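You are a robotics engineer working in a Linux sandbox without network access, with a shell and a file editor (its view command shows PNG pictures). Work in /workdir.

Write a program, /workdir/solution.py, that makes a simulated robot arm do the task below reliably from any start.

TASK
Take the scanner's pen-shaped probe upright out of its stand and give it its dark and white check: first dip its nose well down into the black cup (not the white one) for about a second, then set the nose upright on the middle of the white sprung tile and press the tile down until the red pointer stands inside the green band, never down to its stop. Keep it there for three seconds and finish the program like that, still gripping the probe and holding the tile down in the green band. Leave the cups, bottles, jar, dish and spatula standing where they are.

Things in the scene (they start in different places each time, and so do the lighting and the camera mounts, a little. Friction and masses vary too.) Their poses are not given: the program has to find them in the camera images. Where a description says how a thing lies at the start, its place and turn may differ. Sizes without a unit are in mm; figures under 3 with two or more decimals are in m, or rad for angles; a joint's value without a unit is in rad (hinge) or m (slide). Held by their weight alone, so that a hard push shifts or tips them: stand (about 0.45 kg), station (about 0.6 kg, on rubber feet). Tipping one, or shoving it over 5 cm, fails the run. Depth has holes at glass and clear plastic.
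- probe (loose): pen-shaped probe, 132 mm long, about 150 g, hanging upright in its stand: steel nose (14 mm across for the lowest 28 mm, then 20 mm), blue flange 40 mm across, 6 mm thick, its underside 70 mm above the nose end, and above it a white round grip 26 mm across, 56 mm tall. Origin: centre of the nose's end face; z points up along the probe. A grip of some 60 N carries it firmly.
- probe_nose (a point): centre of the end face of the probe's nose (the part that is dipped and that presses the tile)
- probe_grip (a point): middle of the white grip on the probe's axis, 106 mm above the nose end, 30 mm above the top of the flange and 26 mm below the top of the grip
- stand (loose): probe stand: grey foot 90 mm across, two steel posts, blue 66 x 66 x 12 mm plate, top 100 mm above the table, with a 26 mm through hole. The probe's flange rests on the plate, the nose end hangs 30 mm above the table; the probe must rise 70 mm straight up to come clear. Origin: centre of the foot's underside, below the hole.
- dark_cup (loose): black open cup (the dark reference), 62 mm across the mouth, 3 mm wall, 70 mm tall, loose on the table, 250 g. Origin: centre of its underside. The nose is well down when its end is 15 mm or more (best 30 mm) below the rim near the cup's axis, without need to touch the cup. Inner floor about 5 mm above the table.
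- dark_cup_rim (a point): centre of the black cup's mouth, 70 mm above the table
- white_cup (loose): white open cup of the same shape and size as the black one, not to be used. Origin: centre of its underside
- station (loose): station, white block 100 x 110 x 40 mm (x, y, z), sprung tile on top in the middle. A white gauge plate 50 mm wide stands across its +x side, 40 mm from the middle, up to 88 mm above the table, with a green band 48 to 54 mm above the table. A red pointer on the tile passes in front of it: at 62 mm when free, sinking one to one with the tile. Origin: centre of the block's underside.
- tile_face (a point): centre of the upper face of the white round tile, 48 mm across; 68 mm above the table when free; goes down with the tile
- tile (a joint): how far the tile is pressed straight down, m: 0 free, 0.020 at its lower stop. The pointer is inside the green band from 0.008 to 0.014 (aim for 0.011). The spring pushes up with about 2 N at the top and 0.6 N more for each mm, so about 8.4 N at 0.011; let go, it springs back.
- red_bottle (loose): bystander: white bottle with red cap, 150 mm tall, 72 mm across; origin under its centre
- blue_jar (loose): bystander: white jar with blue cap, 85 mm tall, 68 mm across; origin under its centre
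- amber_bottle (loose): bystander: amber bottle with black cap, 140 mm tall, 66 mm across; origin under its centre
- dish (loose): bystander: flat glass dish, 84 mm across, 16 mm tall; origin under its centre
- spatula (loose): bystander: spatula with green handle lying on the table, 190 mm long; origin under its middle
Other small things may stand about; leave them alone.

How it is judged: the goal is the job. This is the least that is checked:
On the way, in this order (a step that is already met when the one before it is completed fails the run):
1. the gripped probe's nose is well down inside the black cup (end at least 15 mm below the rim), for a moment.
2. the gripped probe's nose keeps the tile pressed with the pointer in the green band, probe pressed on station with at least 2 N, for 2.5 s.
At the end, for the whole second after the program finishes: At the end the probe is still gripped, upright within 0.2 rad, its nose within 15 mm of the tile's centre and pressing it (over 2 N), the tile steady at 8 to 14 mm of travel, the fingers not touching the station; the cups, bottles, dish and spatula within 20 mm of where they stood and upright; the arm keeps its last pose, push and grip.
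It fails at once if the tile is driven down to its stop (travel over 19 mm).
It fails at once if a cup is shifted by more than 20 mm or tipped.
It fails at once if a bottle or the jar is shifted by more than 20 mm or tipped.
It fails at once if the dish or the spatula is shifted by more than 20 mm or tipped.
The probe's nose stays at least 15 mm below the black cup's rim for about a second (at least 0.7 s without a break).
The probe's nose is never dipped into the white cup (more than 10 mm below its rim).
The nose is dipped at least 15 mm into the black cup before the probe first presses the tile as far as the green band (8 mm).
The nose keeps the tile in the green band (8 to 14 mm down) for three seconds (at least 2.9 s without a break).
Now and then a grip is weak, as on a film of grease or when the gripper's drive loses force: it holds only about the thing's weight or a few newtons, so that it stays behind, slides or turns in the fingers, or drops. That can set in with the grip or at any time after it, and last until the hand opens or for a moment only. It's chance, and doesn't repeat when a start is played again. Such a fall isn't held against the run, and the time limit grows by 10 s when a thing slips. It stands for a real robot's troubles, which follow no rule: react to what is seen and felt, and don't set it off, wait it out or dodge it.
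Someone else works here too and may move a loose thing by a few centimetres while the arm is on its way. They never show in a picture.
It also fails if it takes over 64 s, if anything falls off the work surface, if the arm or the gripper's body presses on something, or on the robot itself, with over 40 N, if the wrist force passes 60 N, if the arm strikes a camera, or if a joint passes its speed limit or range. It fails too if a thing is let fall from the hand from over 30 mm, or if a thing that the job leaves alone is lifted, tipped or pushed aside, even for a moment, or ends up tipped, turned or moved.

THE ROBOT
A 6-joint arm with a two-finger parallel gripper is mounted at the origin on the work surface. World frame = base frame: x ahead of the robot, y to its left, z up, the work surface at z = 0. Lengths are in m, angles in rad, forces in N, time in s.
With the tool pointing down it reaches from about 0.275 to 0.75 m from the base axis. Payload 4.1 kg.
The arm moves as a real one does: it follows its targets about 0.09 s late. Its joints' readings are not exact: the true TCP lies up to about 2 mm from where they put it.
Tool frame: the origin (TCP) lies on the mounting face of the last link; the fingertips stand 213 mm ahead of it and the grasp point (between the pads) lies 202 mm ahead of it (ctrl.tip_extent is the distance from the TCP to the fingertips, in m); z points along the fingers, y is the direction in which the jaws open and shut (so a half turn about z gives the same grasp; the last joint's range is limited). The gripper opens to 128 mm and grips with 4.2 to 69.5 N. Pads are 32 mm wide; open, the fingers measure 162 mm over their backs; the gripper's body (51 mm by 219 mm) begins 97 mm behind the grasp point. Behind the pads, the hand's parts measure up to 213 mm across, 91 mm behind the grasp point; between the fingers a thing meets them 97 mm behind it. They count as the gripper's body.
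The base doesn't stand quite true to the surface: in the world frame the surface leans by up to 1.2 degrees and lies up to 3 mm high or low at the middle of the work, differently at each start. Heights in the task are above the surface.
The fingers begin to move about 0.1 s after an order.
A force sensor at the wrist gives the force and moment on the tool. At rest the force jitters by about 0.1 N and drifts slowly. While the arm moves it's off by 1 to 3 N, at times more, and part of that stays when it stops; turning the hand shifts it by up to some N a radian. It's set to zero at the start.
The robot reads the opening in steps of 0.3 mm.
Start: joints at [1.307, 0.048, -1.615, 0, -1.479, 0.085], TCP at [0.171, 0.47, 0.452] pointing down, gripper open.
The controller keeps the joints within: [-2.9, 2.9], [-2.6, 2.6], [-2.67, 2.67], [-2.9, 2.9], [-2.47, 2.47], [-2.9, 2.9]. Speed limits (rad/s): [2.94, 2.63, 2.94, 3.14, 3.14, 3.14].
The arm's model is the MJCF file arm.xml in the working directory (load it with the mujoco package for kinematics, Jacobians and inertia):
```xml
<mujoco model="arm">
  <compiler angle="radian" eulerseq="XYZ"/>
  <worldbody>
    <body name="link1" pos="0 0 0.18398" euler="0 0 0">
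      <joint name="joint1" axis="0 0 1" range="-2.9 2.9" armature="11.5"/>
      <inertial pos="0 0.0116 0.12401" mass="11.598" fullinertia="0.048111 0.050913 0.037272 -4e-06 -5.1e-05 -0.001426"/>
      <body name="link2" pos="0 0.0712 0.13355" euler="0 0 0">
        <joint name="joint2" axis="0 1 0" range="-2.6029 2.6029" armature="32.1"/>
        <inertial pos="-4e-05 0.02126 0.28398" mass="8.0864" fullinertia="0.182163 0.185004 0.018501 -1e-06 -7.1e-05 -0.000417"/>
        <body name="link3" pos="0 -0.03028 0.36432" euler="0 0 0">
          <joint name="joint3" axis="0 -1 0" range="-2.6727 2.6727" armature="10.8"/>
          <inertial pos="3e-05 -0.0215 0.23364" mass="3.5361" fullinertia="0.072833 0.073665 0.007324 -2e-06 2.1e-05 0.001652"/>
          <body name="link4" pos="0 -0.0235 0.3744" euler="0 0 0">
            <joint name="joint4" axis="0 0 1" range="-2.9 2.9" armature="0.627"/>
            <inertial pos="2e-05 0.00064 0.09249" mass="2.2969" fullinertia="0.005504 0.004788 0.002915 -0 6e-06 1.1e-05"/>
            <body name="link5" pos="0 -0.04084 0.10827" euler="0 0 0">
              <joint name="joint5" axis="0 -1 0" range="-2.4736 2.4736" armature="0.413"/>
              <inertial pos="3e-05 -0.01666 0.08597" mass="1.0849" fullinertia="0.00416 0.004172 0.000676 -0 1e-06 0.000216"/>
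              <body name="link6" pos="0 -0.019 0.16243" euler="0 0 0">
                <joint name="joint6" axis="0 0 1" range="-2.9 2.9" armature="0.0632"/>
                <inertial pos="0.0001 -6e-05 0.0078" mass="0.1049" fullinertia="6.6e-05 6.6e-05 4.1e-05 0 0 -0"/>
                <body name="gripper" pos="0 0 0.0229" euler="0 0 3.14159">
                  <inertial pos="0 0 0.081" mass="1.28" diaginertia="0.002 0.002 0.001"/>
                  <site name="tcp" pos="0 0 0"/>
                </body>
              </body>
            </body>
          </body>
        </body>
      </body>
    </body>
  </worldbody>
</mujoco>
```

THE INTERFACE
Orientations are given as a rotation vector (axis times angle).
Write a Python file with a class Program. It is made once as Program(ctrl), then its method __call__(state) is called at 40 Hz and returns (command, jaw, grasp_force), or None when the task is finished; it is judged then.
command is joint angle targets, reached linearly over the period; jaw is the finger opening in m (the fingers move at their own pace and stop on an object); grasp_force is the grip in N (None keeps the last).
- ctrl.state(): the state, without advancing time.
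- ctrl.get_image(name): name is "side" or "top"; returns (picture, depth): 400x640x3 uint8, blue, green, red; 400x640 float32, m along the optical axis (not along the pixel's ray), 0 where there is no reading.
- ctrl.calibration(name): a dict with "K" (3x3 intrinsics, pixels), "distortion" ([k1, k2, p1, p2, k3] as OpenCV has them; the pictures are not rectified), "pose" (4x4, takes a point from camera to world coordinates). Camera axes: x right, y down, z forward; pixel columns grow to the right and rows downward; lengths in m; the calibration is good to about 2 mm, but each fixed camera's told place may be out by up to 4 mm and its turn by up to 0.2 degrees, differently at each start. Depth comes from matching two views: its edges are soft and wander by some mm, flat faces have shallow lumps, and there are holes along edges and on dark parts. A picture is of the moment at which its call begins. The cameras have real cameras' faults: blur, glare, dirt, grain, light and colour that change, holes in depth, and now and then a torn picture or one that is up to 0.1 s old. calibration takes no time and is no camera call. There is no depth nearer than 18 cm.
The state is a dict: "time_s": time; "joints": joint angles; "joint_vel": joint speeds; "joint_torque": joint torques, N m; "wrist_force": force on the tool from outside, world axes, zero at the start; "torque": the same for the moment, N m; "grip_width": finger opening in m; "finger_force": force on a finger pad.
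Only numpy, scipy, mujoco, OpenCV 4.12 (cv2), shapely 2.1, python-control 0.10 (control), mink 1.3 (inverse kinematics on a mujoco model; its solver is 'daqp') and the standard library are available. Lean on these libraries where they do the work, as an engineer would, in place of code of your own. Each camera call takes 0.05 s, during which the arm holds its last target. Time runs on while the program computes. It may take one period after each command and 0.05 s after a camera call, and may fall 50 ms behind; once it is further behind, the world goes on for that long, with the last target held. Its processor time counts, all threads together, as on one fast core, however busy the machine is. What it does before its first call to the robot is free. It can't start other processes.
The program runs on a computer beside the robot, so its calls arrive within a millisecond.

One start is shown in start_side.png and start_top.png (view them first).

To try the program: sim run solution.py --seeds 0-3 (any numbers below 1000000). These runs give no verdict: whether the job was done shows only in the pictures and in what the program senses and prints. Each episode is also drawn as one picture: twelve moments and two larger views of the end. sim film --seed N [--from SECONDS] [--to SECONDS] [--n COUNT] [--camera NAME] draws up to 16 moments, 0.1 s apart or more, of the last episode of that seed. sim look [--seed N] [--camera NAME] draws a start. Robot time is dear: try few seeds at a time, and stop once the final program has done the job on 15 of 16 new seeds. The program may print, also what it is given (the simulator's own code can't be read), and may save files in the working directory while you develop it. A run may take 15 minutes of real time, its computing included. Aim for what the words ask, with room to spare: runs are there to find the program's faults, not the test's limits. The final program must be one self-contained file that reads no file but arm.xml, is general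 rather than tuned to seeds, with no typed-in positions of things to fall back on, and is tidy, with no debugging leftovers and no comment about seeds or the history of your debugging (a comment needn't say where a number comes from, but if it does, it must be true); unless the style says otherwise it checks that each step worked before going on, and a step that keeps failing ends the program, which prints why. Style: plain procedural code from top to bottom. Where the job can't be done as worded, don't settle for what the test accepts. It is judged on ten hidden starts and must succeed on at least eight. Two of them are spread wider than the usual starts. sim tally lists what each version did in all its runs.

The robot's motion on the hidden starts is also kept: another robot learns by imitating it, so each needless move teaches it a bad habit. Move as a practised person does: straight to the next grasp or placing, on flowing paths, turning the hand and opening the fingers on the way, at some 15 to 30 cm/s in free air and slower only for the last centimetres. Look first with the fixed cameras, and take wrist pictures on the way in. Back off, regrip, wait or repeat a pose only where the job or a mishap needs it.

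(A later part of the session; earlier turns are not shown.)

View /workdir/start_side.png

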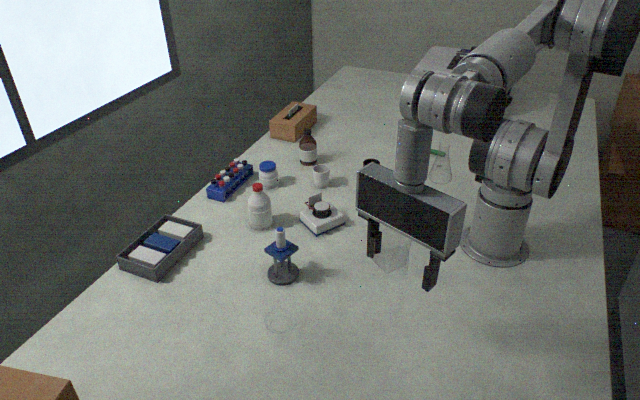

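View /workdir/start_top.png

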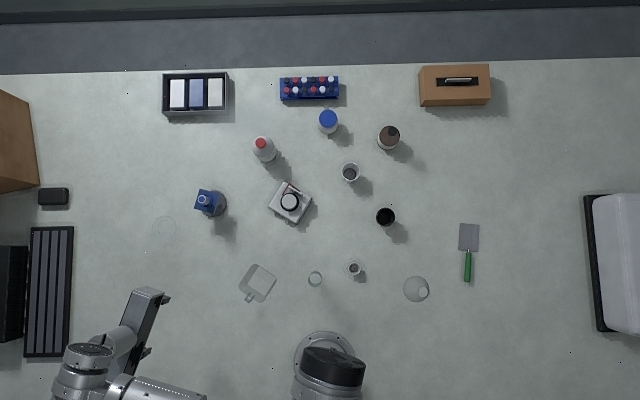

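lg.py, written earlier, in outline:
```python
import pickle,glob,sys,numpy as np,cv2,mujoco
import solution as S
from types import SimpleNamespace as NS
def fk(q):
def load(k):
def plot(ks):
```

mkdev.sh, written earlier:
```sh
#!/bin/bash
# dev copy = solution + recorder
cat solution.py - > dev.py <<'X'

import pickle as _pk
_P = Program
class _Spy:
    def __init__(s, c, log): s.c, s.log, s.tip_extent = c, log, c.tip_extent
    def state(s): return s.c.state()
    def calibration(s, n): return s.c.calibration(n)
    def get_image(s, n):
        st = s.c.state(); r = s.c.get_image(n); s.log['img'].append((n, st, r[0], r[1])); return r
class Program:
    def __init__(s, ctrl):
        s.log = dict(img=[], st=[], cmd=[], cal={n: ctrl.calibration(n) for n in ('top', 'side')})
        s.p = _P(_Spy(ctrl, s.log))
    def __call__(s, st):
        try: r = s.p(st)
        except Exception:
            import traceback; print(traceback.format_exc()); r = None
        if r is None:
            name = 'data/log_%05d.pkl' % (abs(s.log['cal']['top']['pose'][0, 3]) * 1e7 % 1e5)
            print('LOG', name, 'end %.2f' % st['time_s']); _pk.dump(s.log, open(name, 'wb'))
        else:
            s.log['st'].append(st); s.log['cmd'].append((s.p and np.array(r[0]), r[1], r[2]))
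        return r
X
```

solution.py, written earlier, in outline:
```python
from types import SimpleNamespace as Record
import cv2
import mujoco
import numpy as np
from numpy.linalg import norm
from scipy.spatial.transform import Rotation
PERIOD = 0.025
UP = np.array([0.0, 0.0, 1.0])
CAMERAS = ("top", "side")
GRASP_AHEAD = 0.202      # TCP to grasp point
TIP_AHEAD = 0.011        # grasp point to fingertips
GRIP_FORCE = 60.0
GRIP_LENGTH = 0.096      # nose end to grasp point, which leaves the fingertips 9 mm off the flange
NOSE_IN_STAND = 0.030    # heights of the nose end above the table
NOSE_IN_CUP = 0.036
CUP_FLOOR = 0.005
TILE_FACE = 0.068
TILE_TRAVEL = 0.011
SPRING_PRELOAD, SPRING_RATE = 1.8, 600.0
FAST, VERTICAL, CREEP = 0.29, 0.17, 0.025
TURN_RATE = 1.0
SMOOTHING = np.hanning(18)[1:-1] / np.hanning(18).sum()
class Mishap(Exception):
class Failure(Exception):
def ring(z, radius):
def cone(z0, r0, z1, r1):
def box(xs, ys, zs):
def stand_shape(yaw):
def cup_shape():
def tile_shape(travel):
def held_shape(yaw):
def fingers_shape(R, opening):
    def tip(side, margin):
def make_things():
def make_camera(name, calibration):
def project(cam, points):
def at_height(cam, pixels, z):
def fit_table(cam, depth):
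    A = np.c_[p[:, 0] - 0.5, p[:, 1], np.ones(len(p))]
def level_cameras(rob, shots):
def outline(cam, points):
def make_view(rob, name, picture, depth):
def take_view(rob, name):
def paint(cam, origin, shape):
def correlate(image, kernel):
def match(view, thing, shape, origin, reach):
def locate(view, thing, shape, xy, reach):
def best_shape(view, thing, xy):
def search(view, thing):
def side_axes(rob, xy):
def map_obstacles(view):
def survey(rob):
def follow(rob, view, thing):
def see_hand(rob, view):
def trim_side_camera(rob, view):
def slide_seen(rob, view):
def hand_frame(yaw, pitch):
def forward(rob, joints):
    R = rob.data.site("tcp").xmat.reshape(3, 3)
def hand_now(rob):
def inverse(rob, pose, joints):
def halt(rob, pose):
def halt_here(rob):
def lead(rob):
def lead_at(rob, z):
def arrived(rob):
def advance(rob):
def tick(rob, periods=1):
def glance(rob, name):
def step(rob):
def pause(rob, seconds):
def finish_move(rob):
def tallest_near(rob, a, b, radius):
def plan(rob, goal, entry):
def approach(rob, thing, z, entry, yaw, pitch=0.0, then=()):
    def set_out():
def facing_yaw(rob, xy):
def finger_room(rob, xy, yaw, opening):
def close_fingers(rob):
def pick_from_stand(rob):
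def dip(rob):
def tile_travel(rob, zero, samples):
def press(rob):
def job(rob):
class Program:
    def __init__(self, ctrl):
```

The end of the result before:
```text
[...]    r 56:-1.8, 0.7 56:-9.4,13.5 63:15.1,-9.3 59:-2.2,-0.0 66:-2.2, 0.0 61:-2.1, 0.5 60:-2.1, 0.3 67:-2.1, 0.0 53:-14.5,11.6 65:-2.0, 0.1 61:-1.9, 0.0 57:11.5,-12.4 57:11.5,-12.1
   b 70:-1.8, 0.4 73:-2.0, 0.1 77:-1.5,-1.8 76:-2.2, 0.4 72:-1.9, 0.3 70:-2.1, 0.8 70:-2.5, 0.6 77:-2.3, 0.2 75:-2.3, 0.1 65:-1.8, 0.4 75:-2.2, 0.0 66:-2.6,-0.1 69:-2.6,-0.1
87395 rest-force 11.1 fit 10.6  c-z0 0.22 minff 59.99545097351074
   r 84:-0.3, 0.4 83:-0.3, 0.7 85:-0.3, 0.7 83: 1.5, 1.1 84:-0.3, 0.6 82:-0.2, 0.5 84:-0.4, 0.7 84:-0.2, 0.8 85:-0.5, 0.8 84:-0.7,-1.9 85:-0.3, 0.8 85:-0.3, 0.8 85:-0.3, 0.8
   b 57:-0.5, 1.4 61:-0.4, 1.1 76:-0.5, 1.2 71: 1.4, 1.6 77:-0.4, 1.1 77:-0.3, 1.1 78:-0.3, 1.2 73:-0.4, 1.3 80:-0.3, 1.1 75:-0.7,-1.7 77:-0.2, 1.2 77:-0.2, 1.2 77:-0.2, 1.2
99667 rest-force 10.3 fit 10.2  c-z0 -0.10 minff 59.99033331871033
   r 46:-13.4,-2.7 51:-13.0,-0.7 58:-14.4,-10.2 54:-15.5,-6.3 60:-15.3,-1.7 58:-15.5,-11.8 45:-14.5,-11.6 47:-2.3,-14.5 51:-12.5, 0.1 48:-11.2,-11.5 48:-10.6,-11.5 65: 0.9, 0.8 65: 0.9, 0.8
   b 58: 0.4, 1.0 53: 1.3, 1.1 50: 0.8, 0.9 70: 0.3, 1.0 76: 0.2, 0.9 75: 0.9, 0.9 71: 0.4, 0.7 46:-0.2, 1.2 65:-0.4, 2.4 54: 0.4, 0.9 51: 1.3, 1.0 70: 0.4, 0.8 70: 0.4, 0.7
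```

```bash
cd /workdir; awk "/^seed 4:/,/LOG/" out.txt | grep held; python -c "
from lg import *
crops('06546',3,14,n=16);plot(['06546','29607'])"
```

View /workdir/pics/p.png

```text
    DBG 4.28 held 0.58 slide 0.2 lat 0.3
    DBG 5.33 held 0.66 slide 0.6 lat 0.4
    DBG 5.60 held 0.70 slide -0.5 lat 0.1
    DBG 5.88 held 0.73 slide -0.8 lat 0.1
    DBG 6.80 held 0.65 slide 1.3 lat 0.1
    DBG 7.80 held 0.54 slide -3.8 lat 0.6
    DBG 8.32 held 0.65 slide 0.5 lat 0.5
    DBG 8.85 held 0.48 slide -43.1 lat 15.7
    DBG 9.12 held 0.52 slide 0.4 lat 0.5
    DBG 10.68 held 0.57 slide -0.1 lat 0.2
    DBG 12.03 held 0.59 slide -0.2 lat 0.2
    DBG 13.38 held 0.60 slide -0.1 lat 0.1
```

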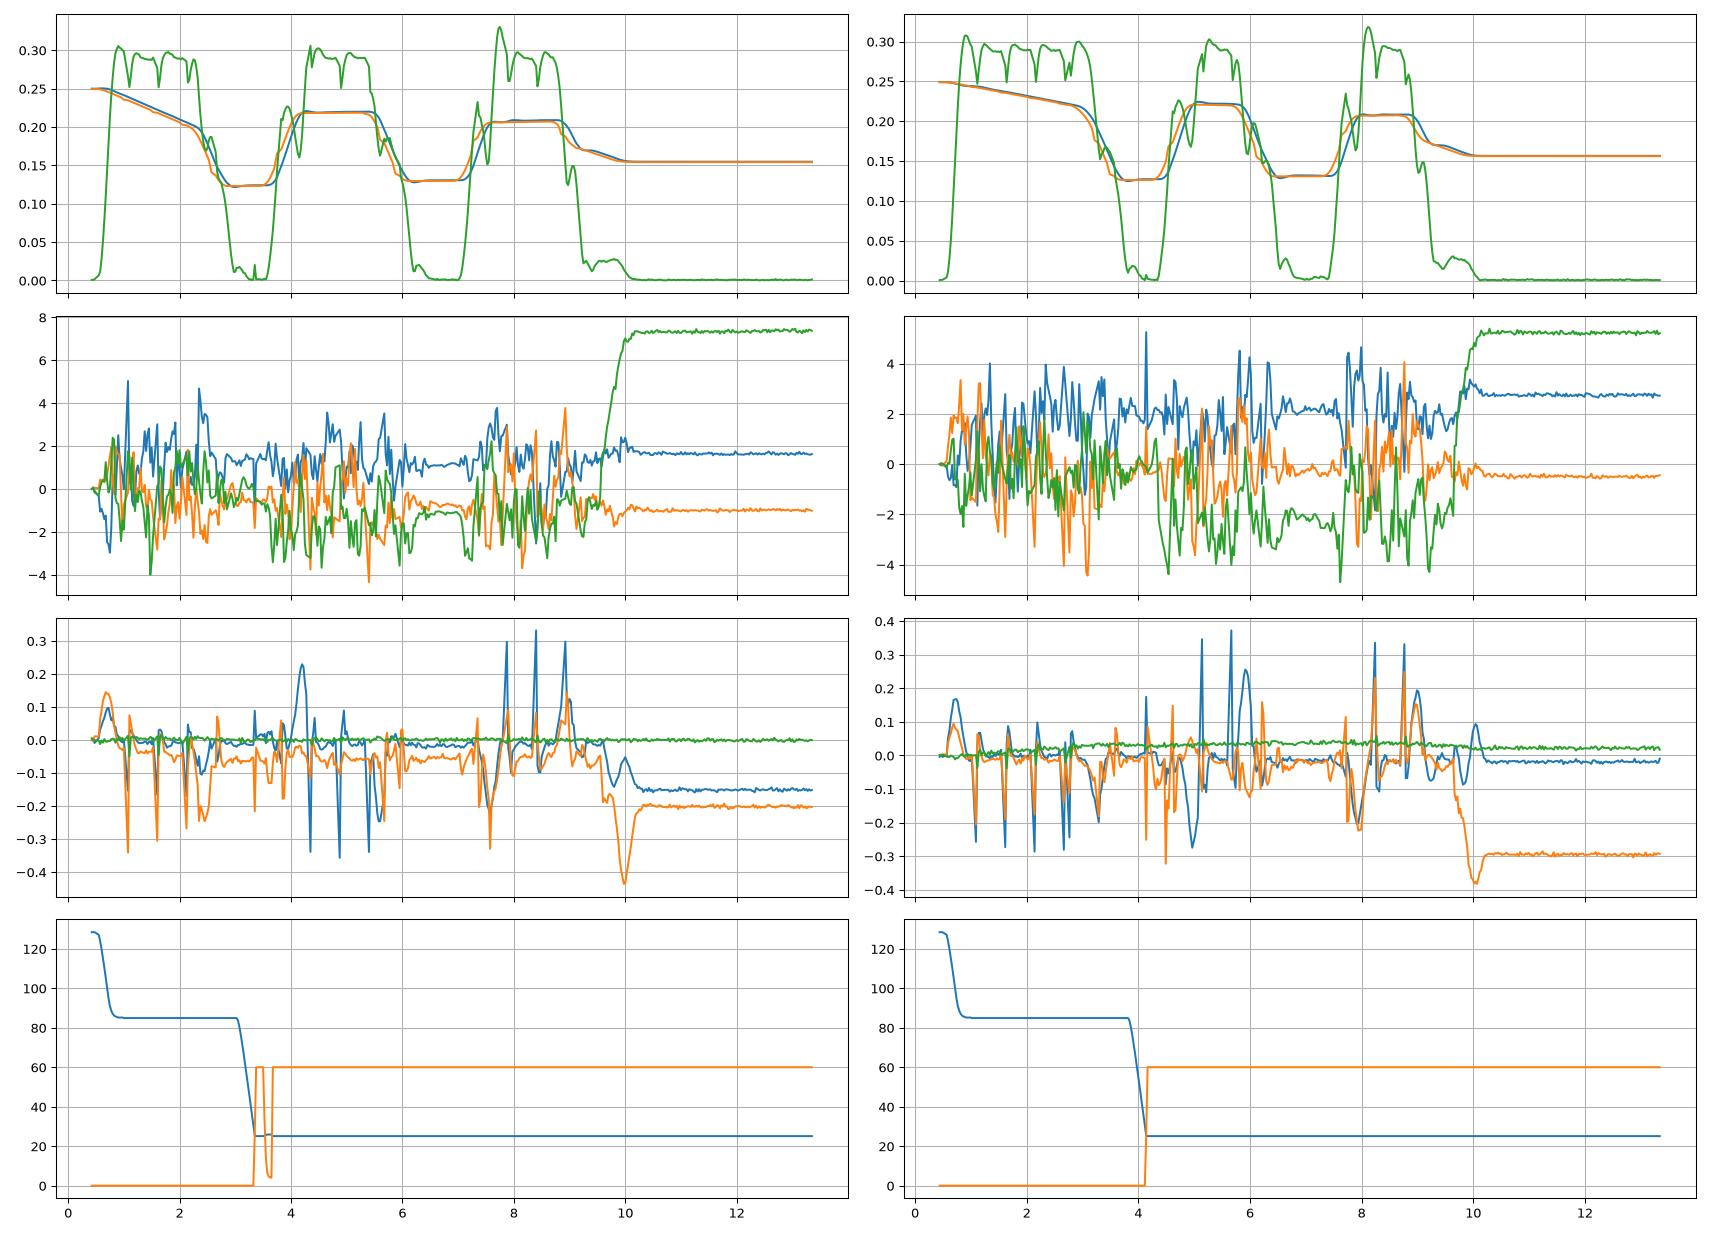

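```bash
cd /workdir; cp solution.py v2_solution.py; python - <<'E'
s=open('mkdev.sh').read()
s=s.replace("cat solution.py - > dev.py","(cat solution.py; echo \"_FAULT = '$1'\"; cat) > dev.py")
s=s.replace("        if r is None:\n","""        if r is not None and _FAULT:
            rg = np.random.default_rng(int(abs(s.log['cal']['top']['pose'][0, 3]) * 1e7))
            kind, a, b, n = _FAULT.split(',')
            if st['finger_force'] > 30 and not hasattr(s, 'tf'):
                s.tf = st['time_s'] + rg.uniform(float(a), float(b)); s.n = 0; print('INJECT', kind, round(s.tf, 2))
            if hasattr(s, 'tf') and st['time_s'] >= s.tf and s.n < int(n):
                s.n += 1
                if kind == 'open': r = (r[0], 0.03, r[2])
                if kind == 'loose': r = (r[0], 0.0262, r[2])
                if kind == 'weak':
                    if r[1] > 0.03: s.n = 10 ** 6
                    else: r = (r[0], r[1], 4.2)
        if r is None:
""",1)
open('mkdev.sh','w').write(s)
E
./mkdev.sh open,0.9,2.2,12; sim run dev.py --seeds 0-3 | grep -v DBG | cut -c1-300
```

```text
seed 0: ran (10.61 s, 0.36 s of it while the program computed)
  peaks (forces smoothed over 0.04 s; joint_speed as a share of its limit): {'wrist_N': 3.99, 'joint_speed': 0.39}
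  printed:
    INJECT open 5.77
    MISHAP 6.3583 the probe has slipped out of the fingers
    LOG data/log_61778 end 9.21
seed 1: ran (9.5 s, 0.35 s of it while the program computed)
  peaks (forces smoothed over 0.04 s; joint_speed as a share of its limit): {'wrist_N': 4.03, 'joint_speed': 0.56}
  printed:
    INJECT open 4.1
    MISHAP 4.6 the probe has slipped out of the fingers
    LOG data/log_78805 end 8.10
seed 2: ran (10.49 s, 0.32 s of it while the program computed)
  peaks (forces smoothed over 0.04 s; joint_speed as a share of its limit): {'wrist_N': 4.33, 'joint_speed': 0.46}
  printed:
    INJECT open 4.49
    MISHAP 5.0417 the probe has slipped out of the fingers
    LOG data/log_44571 end 9.09
seed 3: ran (10.88 s, 0.33 s of it while the program computed)
  peaks (forces smoothed over 0.04 s; joint_speed as a share of its limit): {'wrist_N': 4.27, 'joint_speed': 0.44}; upsets: ['station was moved 25 mm at 1.1 s']
  printed:
    INJECT open 4.66
    MISHAP 5.2083 the probe has slipped out of the fingers
    LOG data/log_08236 end 9.48
seed 0 drawn, picture: /workdir/pics/film_48_0.png
seed 1 drawn, picture: /workdir/pics/film_48_1.png
seed 2 drawn, picture: /workdir/pics/film_48_2.png
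seed 3 drawn, picture: /workdir/pics/film_48_3.png
4 run
```

```bash
cd /workdir; ./mkdev.sh open,1.2,5,12; sim run dev.py --seeds 4-9 | grep -v DBG | grep -E "INJ|MISH|LOG|^seed.*(ran|stop)|peaks"| cut -c1-300; mkdir -p drops; for k in 61778 78805 44571 08236 06546 01036 09326 26239 29607 08415; do cp -r data/log_$k drops/; done
cat > t7.py <<'E'
from lg import *
rows=[]
for k in sys.argv[1:]:
    L=load(k);c=S.make_camera('top',L['cal']['top']);n,s,a,b=[i for i in L['img'] if i[0]=='top'][-1]
    H=np.where(b>0,b*(c.rays@c.R[2])+c.t[2],np.nan)
    h=cv2.applyColorMap(np.uint8(np.nan_to_num((H+.02)/.14).clip(0,1)*255),cv2.COLORMAP_TURBO)
    rows.append(cv2.resize(np.hstack([a[110:290,190:450],h[110:290,190:450]]),None,fx=1.9,fy=1.9,interpolation=cv2.INTER_CUBIC))
cv2.imwrite('pics/z.png',np.vstack([np.hstack(rows[i:i+2]) for i in range(0,len(rows),2)]))
E
python t7.py 61778 78805 44571 08236 06546 01036 09326 26239 29607 08415
```

View /workdir/pics/z.png

```text
seed 4: ran (11.53 s, 0.33 s of it while the program computed)
  peaks (forces smoothed over 0.04 s; joint_speed as a share of its limit): {'wrist_N': 3.33, 'joint_speed': 0.44}
    INJECT open 5.16
    MISHAP 5.7333 the probe has slipped out of the fingers
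    LOG data/log_06546 end 10.13
seed 5: ran (14.22 s, 0.32 s of it while the program computed)
  peaks (forces smoothed over 0.04 s; joint_speed as a share of its limit): {'wrist_N': 3.59, 'joint_speed': 0.41}
    INJECT open 8.85
    MISHAP 9.3667 the probe has slipped out of the fingers
    LOG data/log_01036 end 12.82
seed 6: ran (12.69 s, 0.32 s of it while the program computed)
  peaks (forces smoothed over 0.04 s; joint_speed as a share of its limit): {'wrist_N': 3.21, 'joint_speed': 0.39}
    INJECT open 8.06
    MISHAP 8.6167 the probe has slipped out of the fingers
    LOG data/log_09326 end 11.29
seed 7: ran (13.01 s, 0.31 s of it while the program computed)
  peaks (forces smoothed over 0.04 s; joint_speed as a share of its limit): {'wrist_N': 3.7, 'joint_speed': 0.41}
    INJECT open 8.41
    MISHAP 8.9833 the probe has slipped out of the fingers
    LOG data/log_26239 end 11.61
seed 8: ran (12.37 s, 0.34 s of it while the program computed)
  peaks (forces smoothed over 0.04 s; joint_speed as a share of its limit): {'wrist_N': 4.49, 'joint_speed': 0.4}
    INJECT open 7.86
    MISHAP 8.4167 the probe has slipped out of the fingers
    LOG data/log_29607 end 10.97
seed 9: ran (13.99 s, 0.32 s of it while the program computed)
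  peaks (forces smoothed over 0.04 s; joint_speed as a share of its limit): {'wrist_N': 7.84, 'joint_speed': 0.45}; upsets: ['station was moved 22 mm at 7.4 s']
    INJECT open 8.17
    LOG data/log_08415 end 12.64
```

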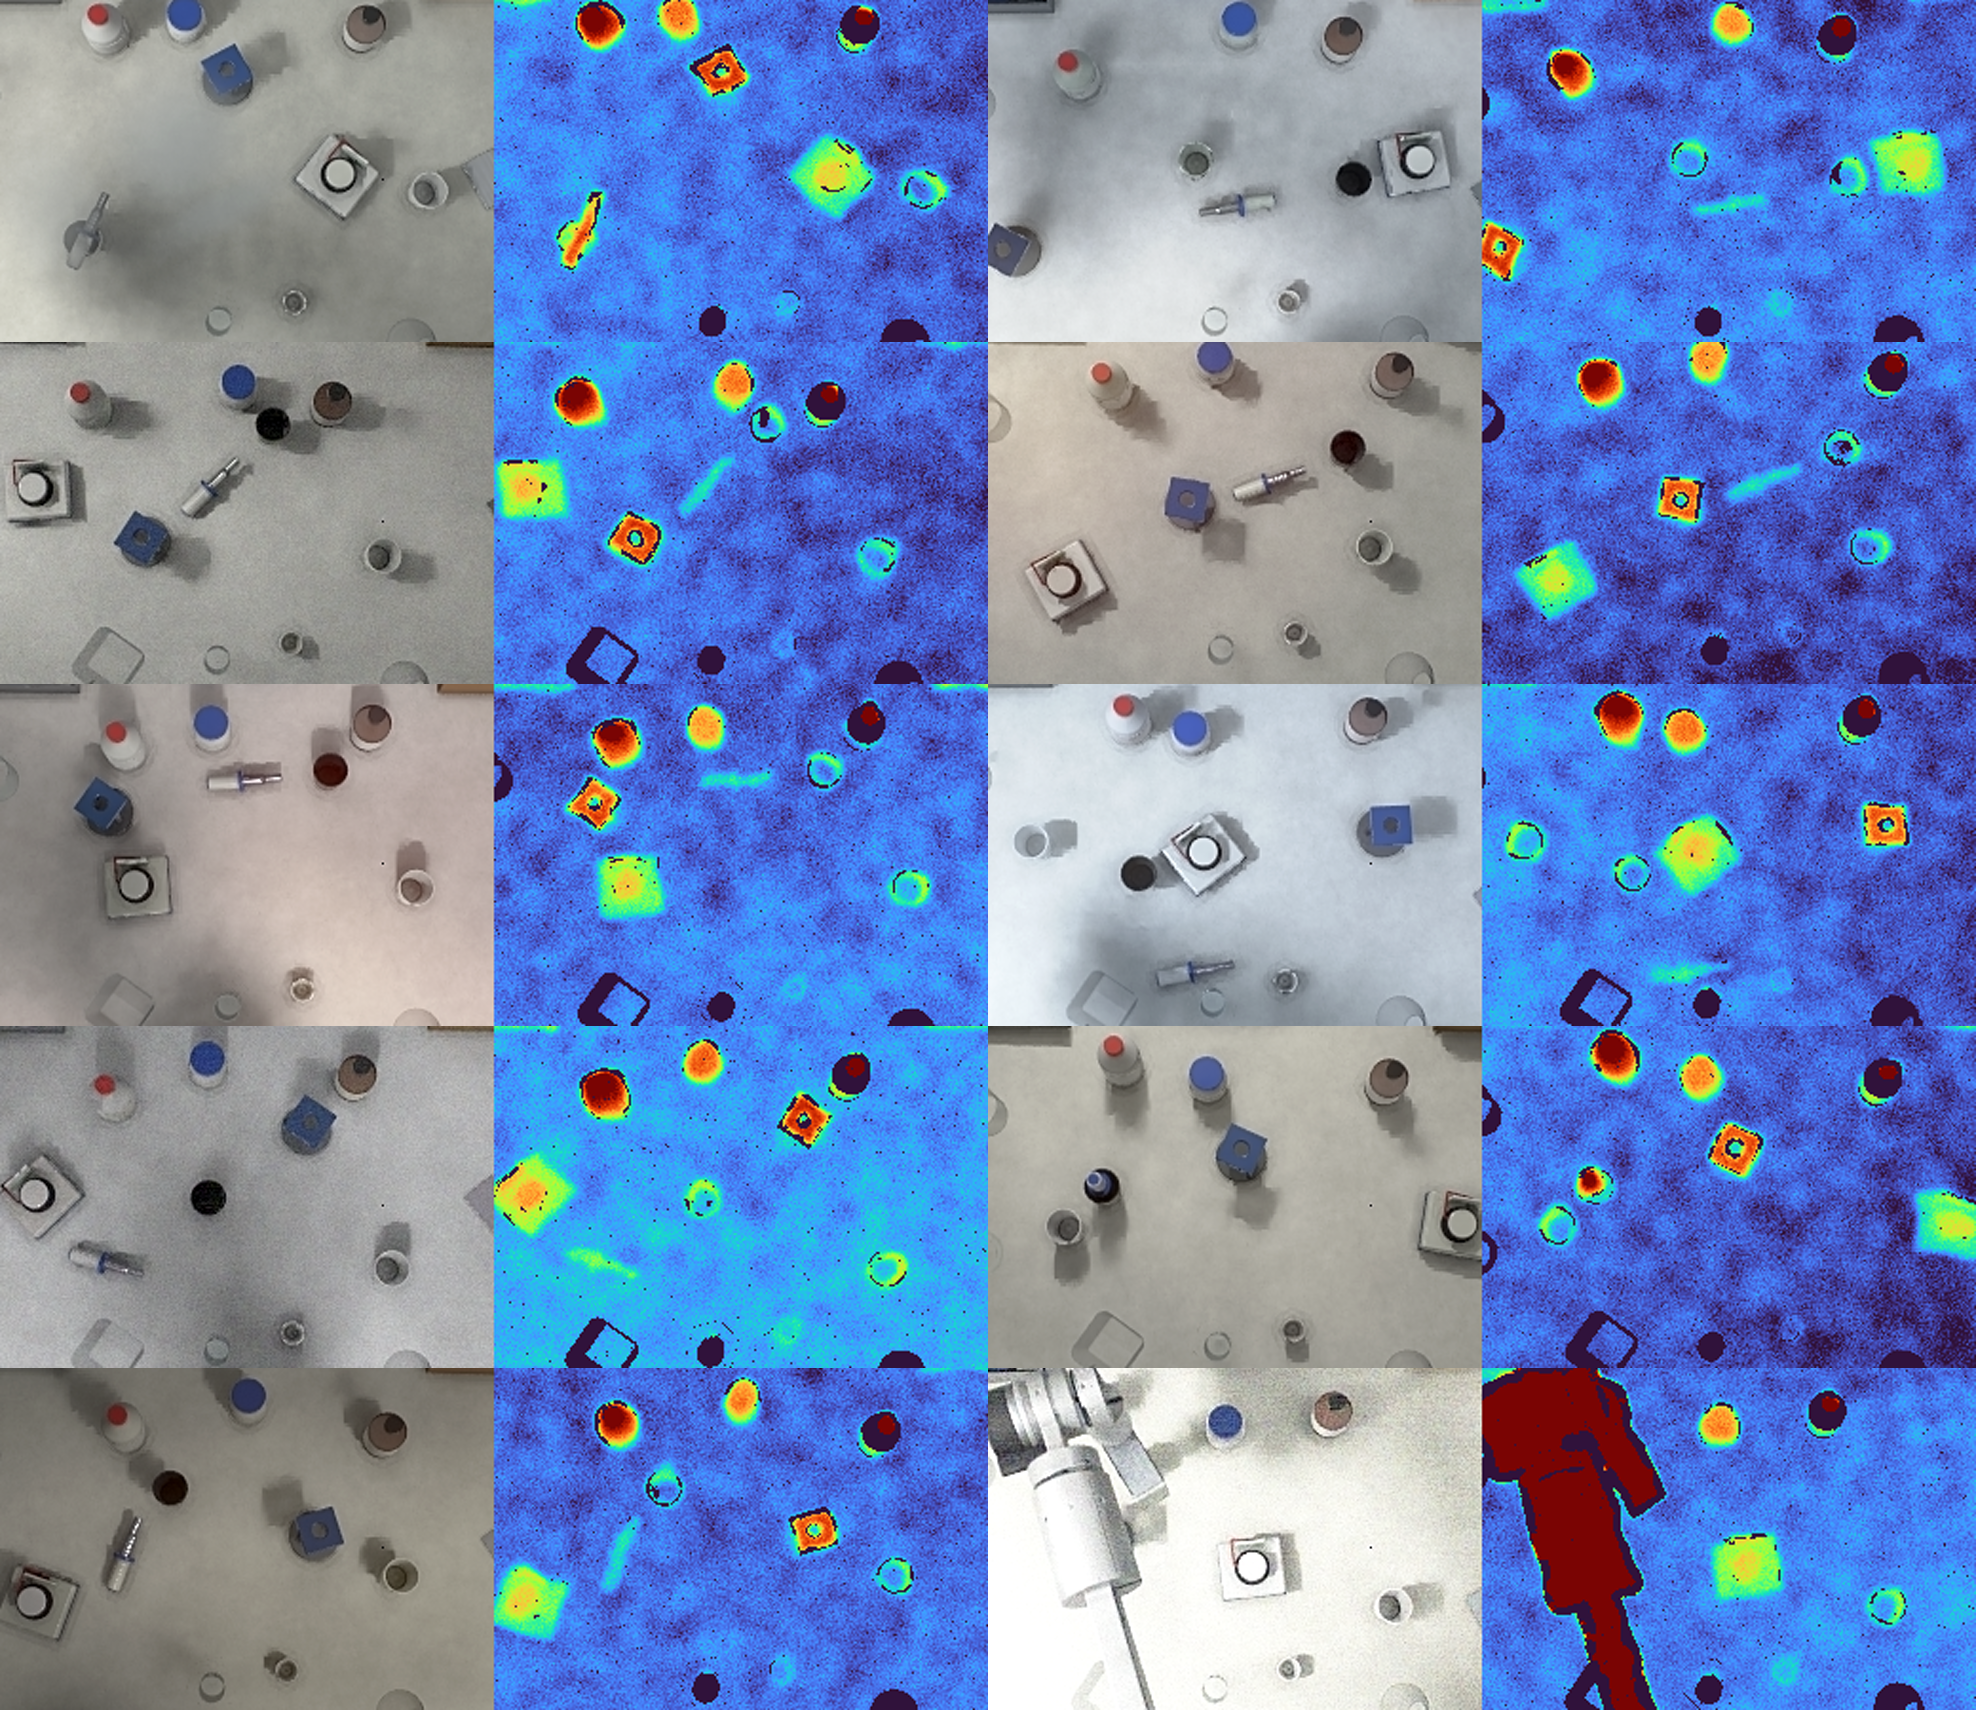

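```bash
cd /workdir; cat > t8.py <<'E'
from lg import *
import solution as S
rows=[]
def ld(k): 
    L=pickle.load(open(f'drops/log_{k}/log','rb'));I=[pickle.load(open(f,'rb')) for f in sorted(glob.glob(f'drops/log_{k}/i*'))];L['img']=[(n,s,a,b.astype(np.float32)/1e4) for n,s,a,b in I];return L
PX={'78805':(250,205),'44571':(215,143),'08236':(280,143),'06546':(243,94),'01036':(208,288),'09326':(105,235),'26239':(112,158),'29607':(125,187)}
if __name__=='__main__':
  for k,p in PX.items():
    L=ld(k);c=S.make_camera('top',L['cal']['top']);P=S.at_height(c,np.array(p)/1.9+[190,110],.02 if k!='26239' else .08)
    ims=[]
    for n in('top','side'):
        c=S.make_camera(n,L['cal'][n]);u,v=S.project(c,P).astype(int);a=[i for i in L['img'] if i[0]==n][-1][2]
        ims.append(cv2.resize(a[v-30:v+30,u-30:u+30],None,fx=6,fy=6,interpolation=cv2.INTER_CUBIC))
    rows.append(np.vstack(ims))
  cv2.imwrite('pics/z.png',np.vstack([np.hstack(rows[:4]),np.hstack(rows[4:])]))
E
python t8.py
```

View /workdir/pics/z.png

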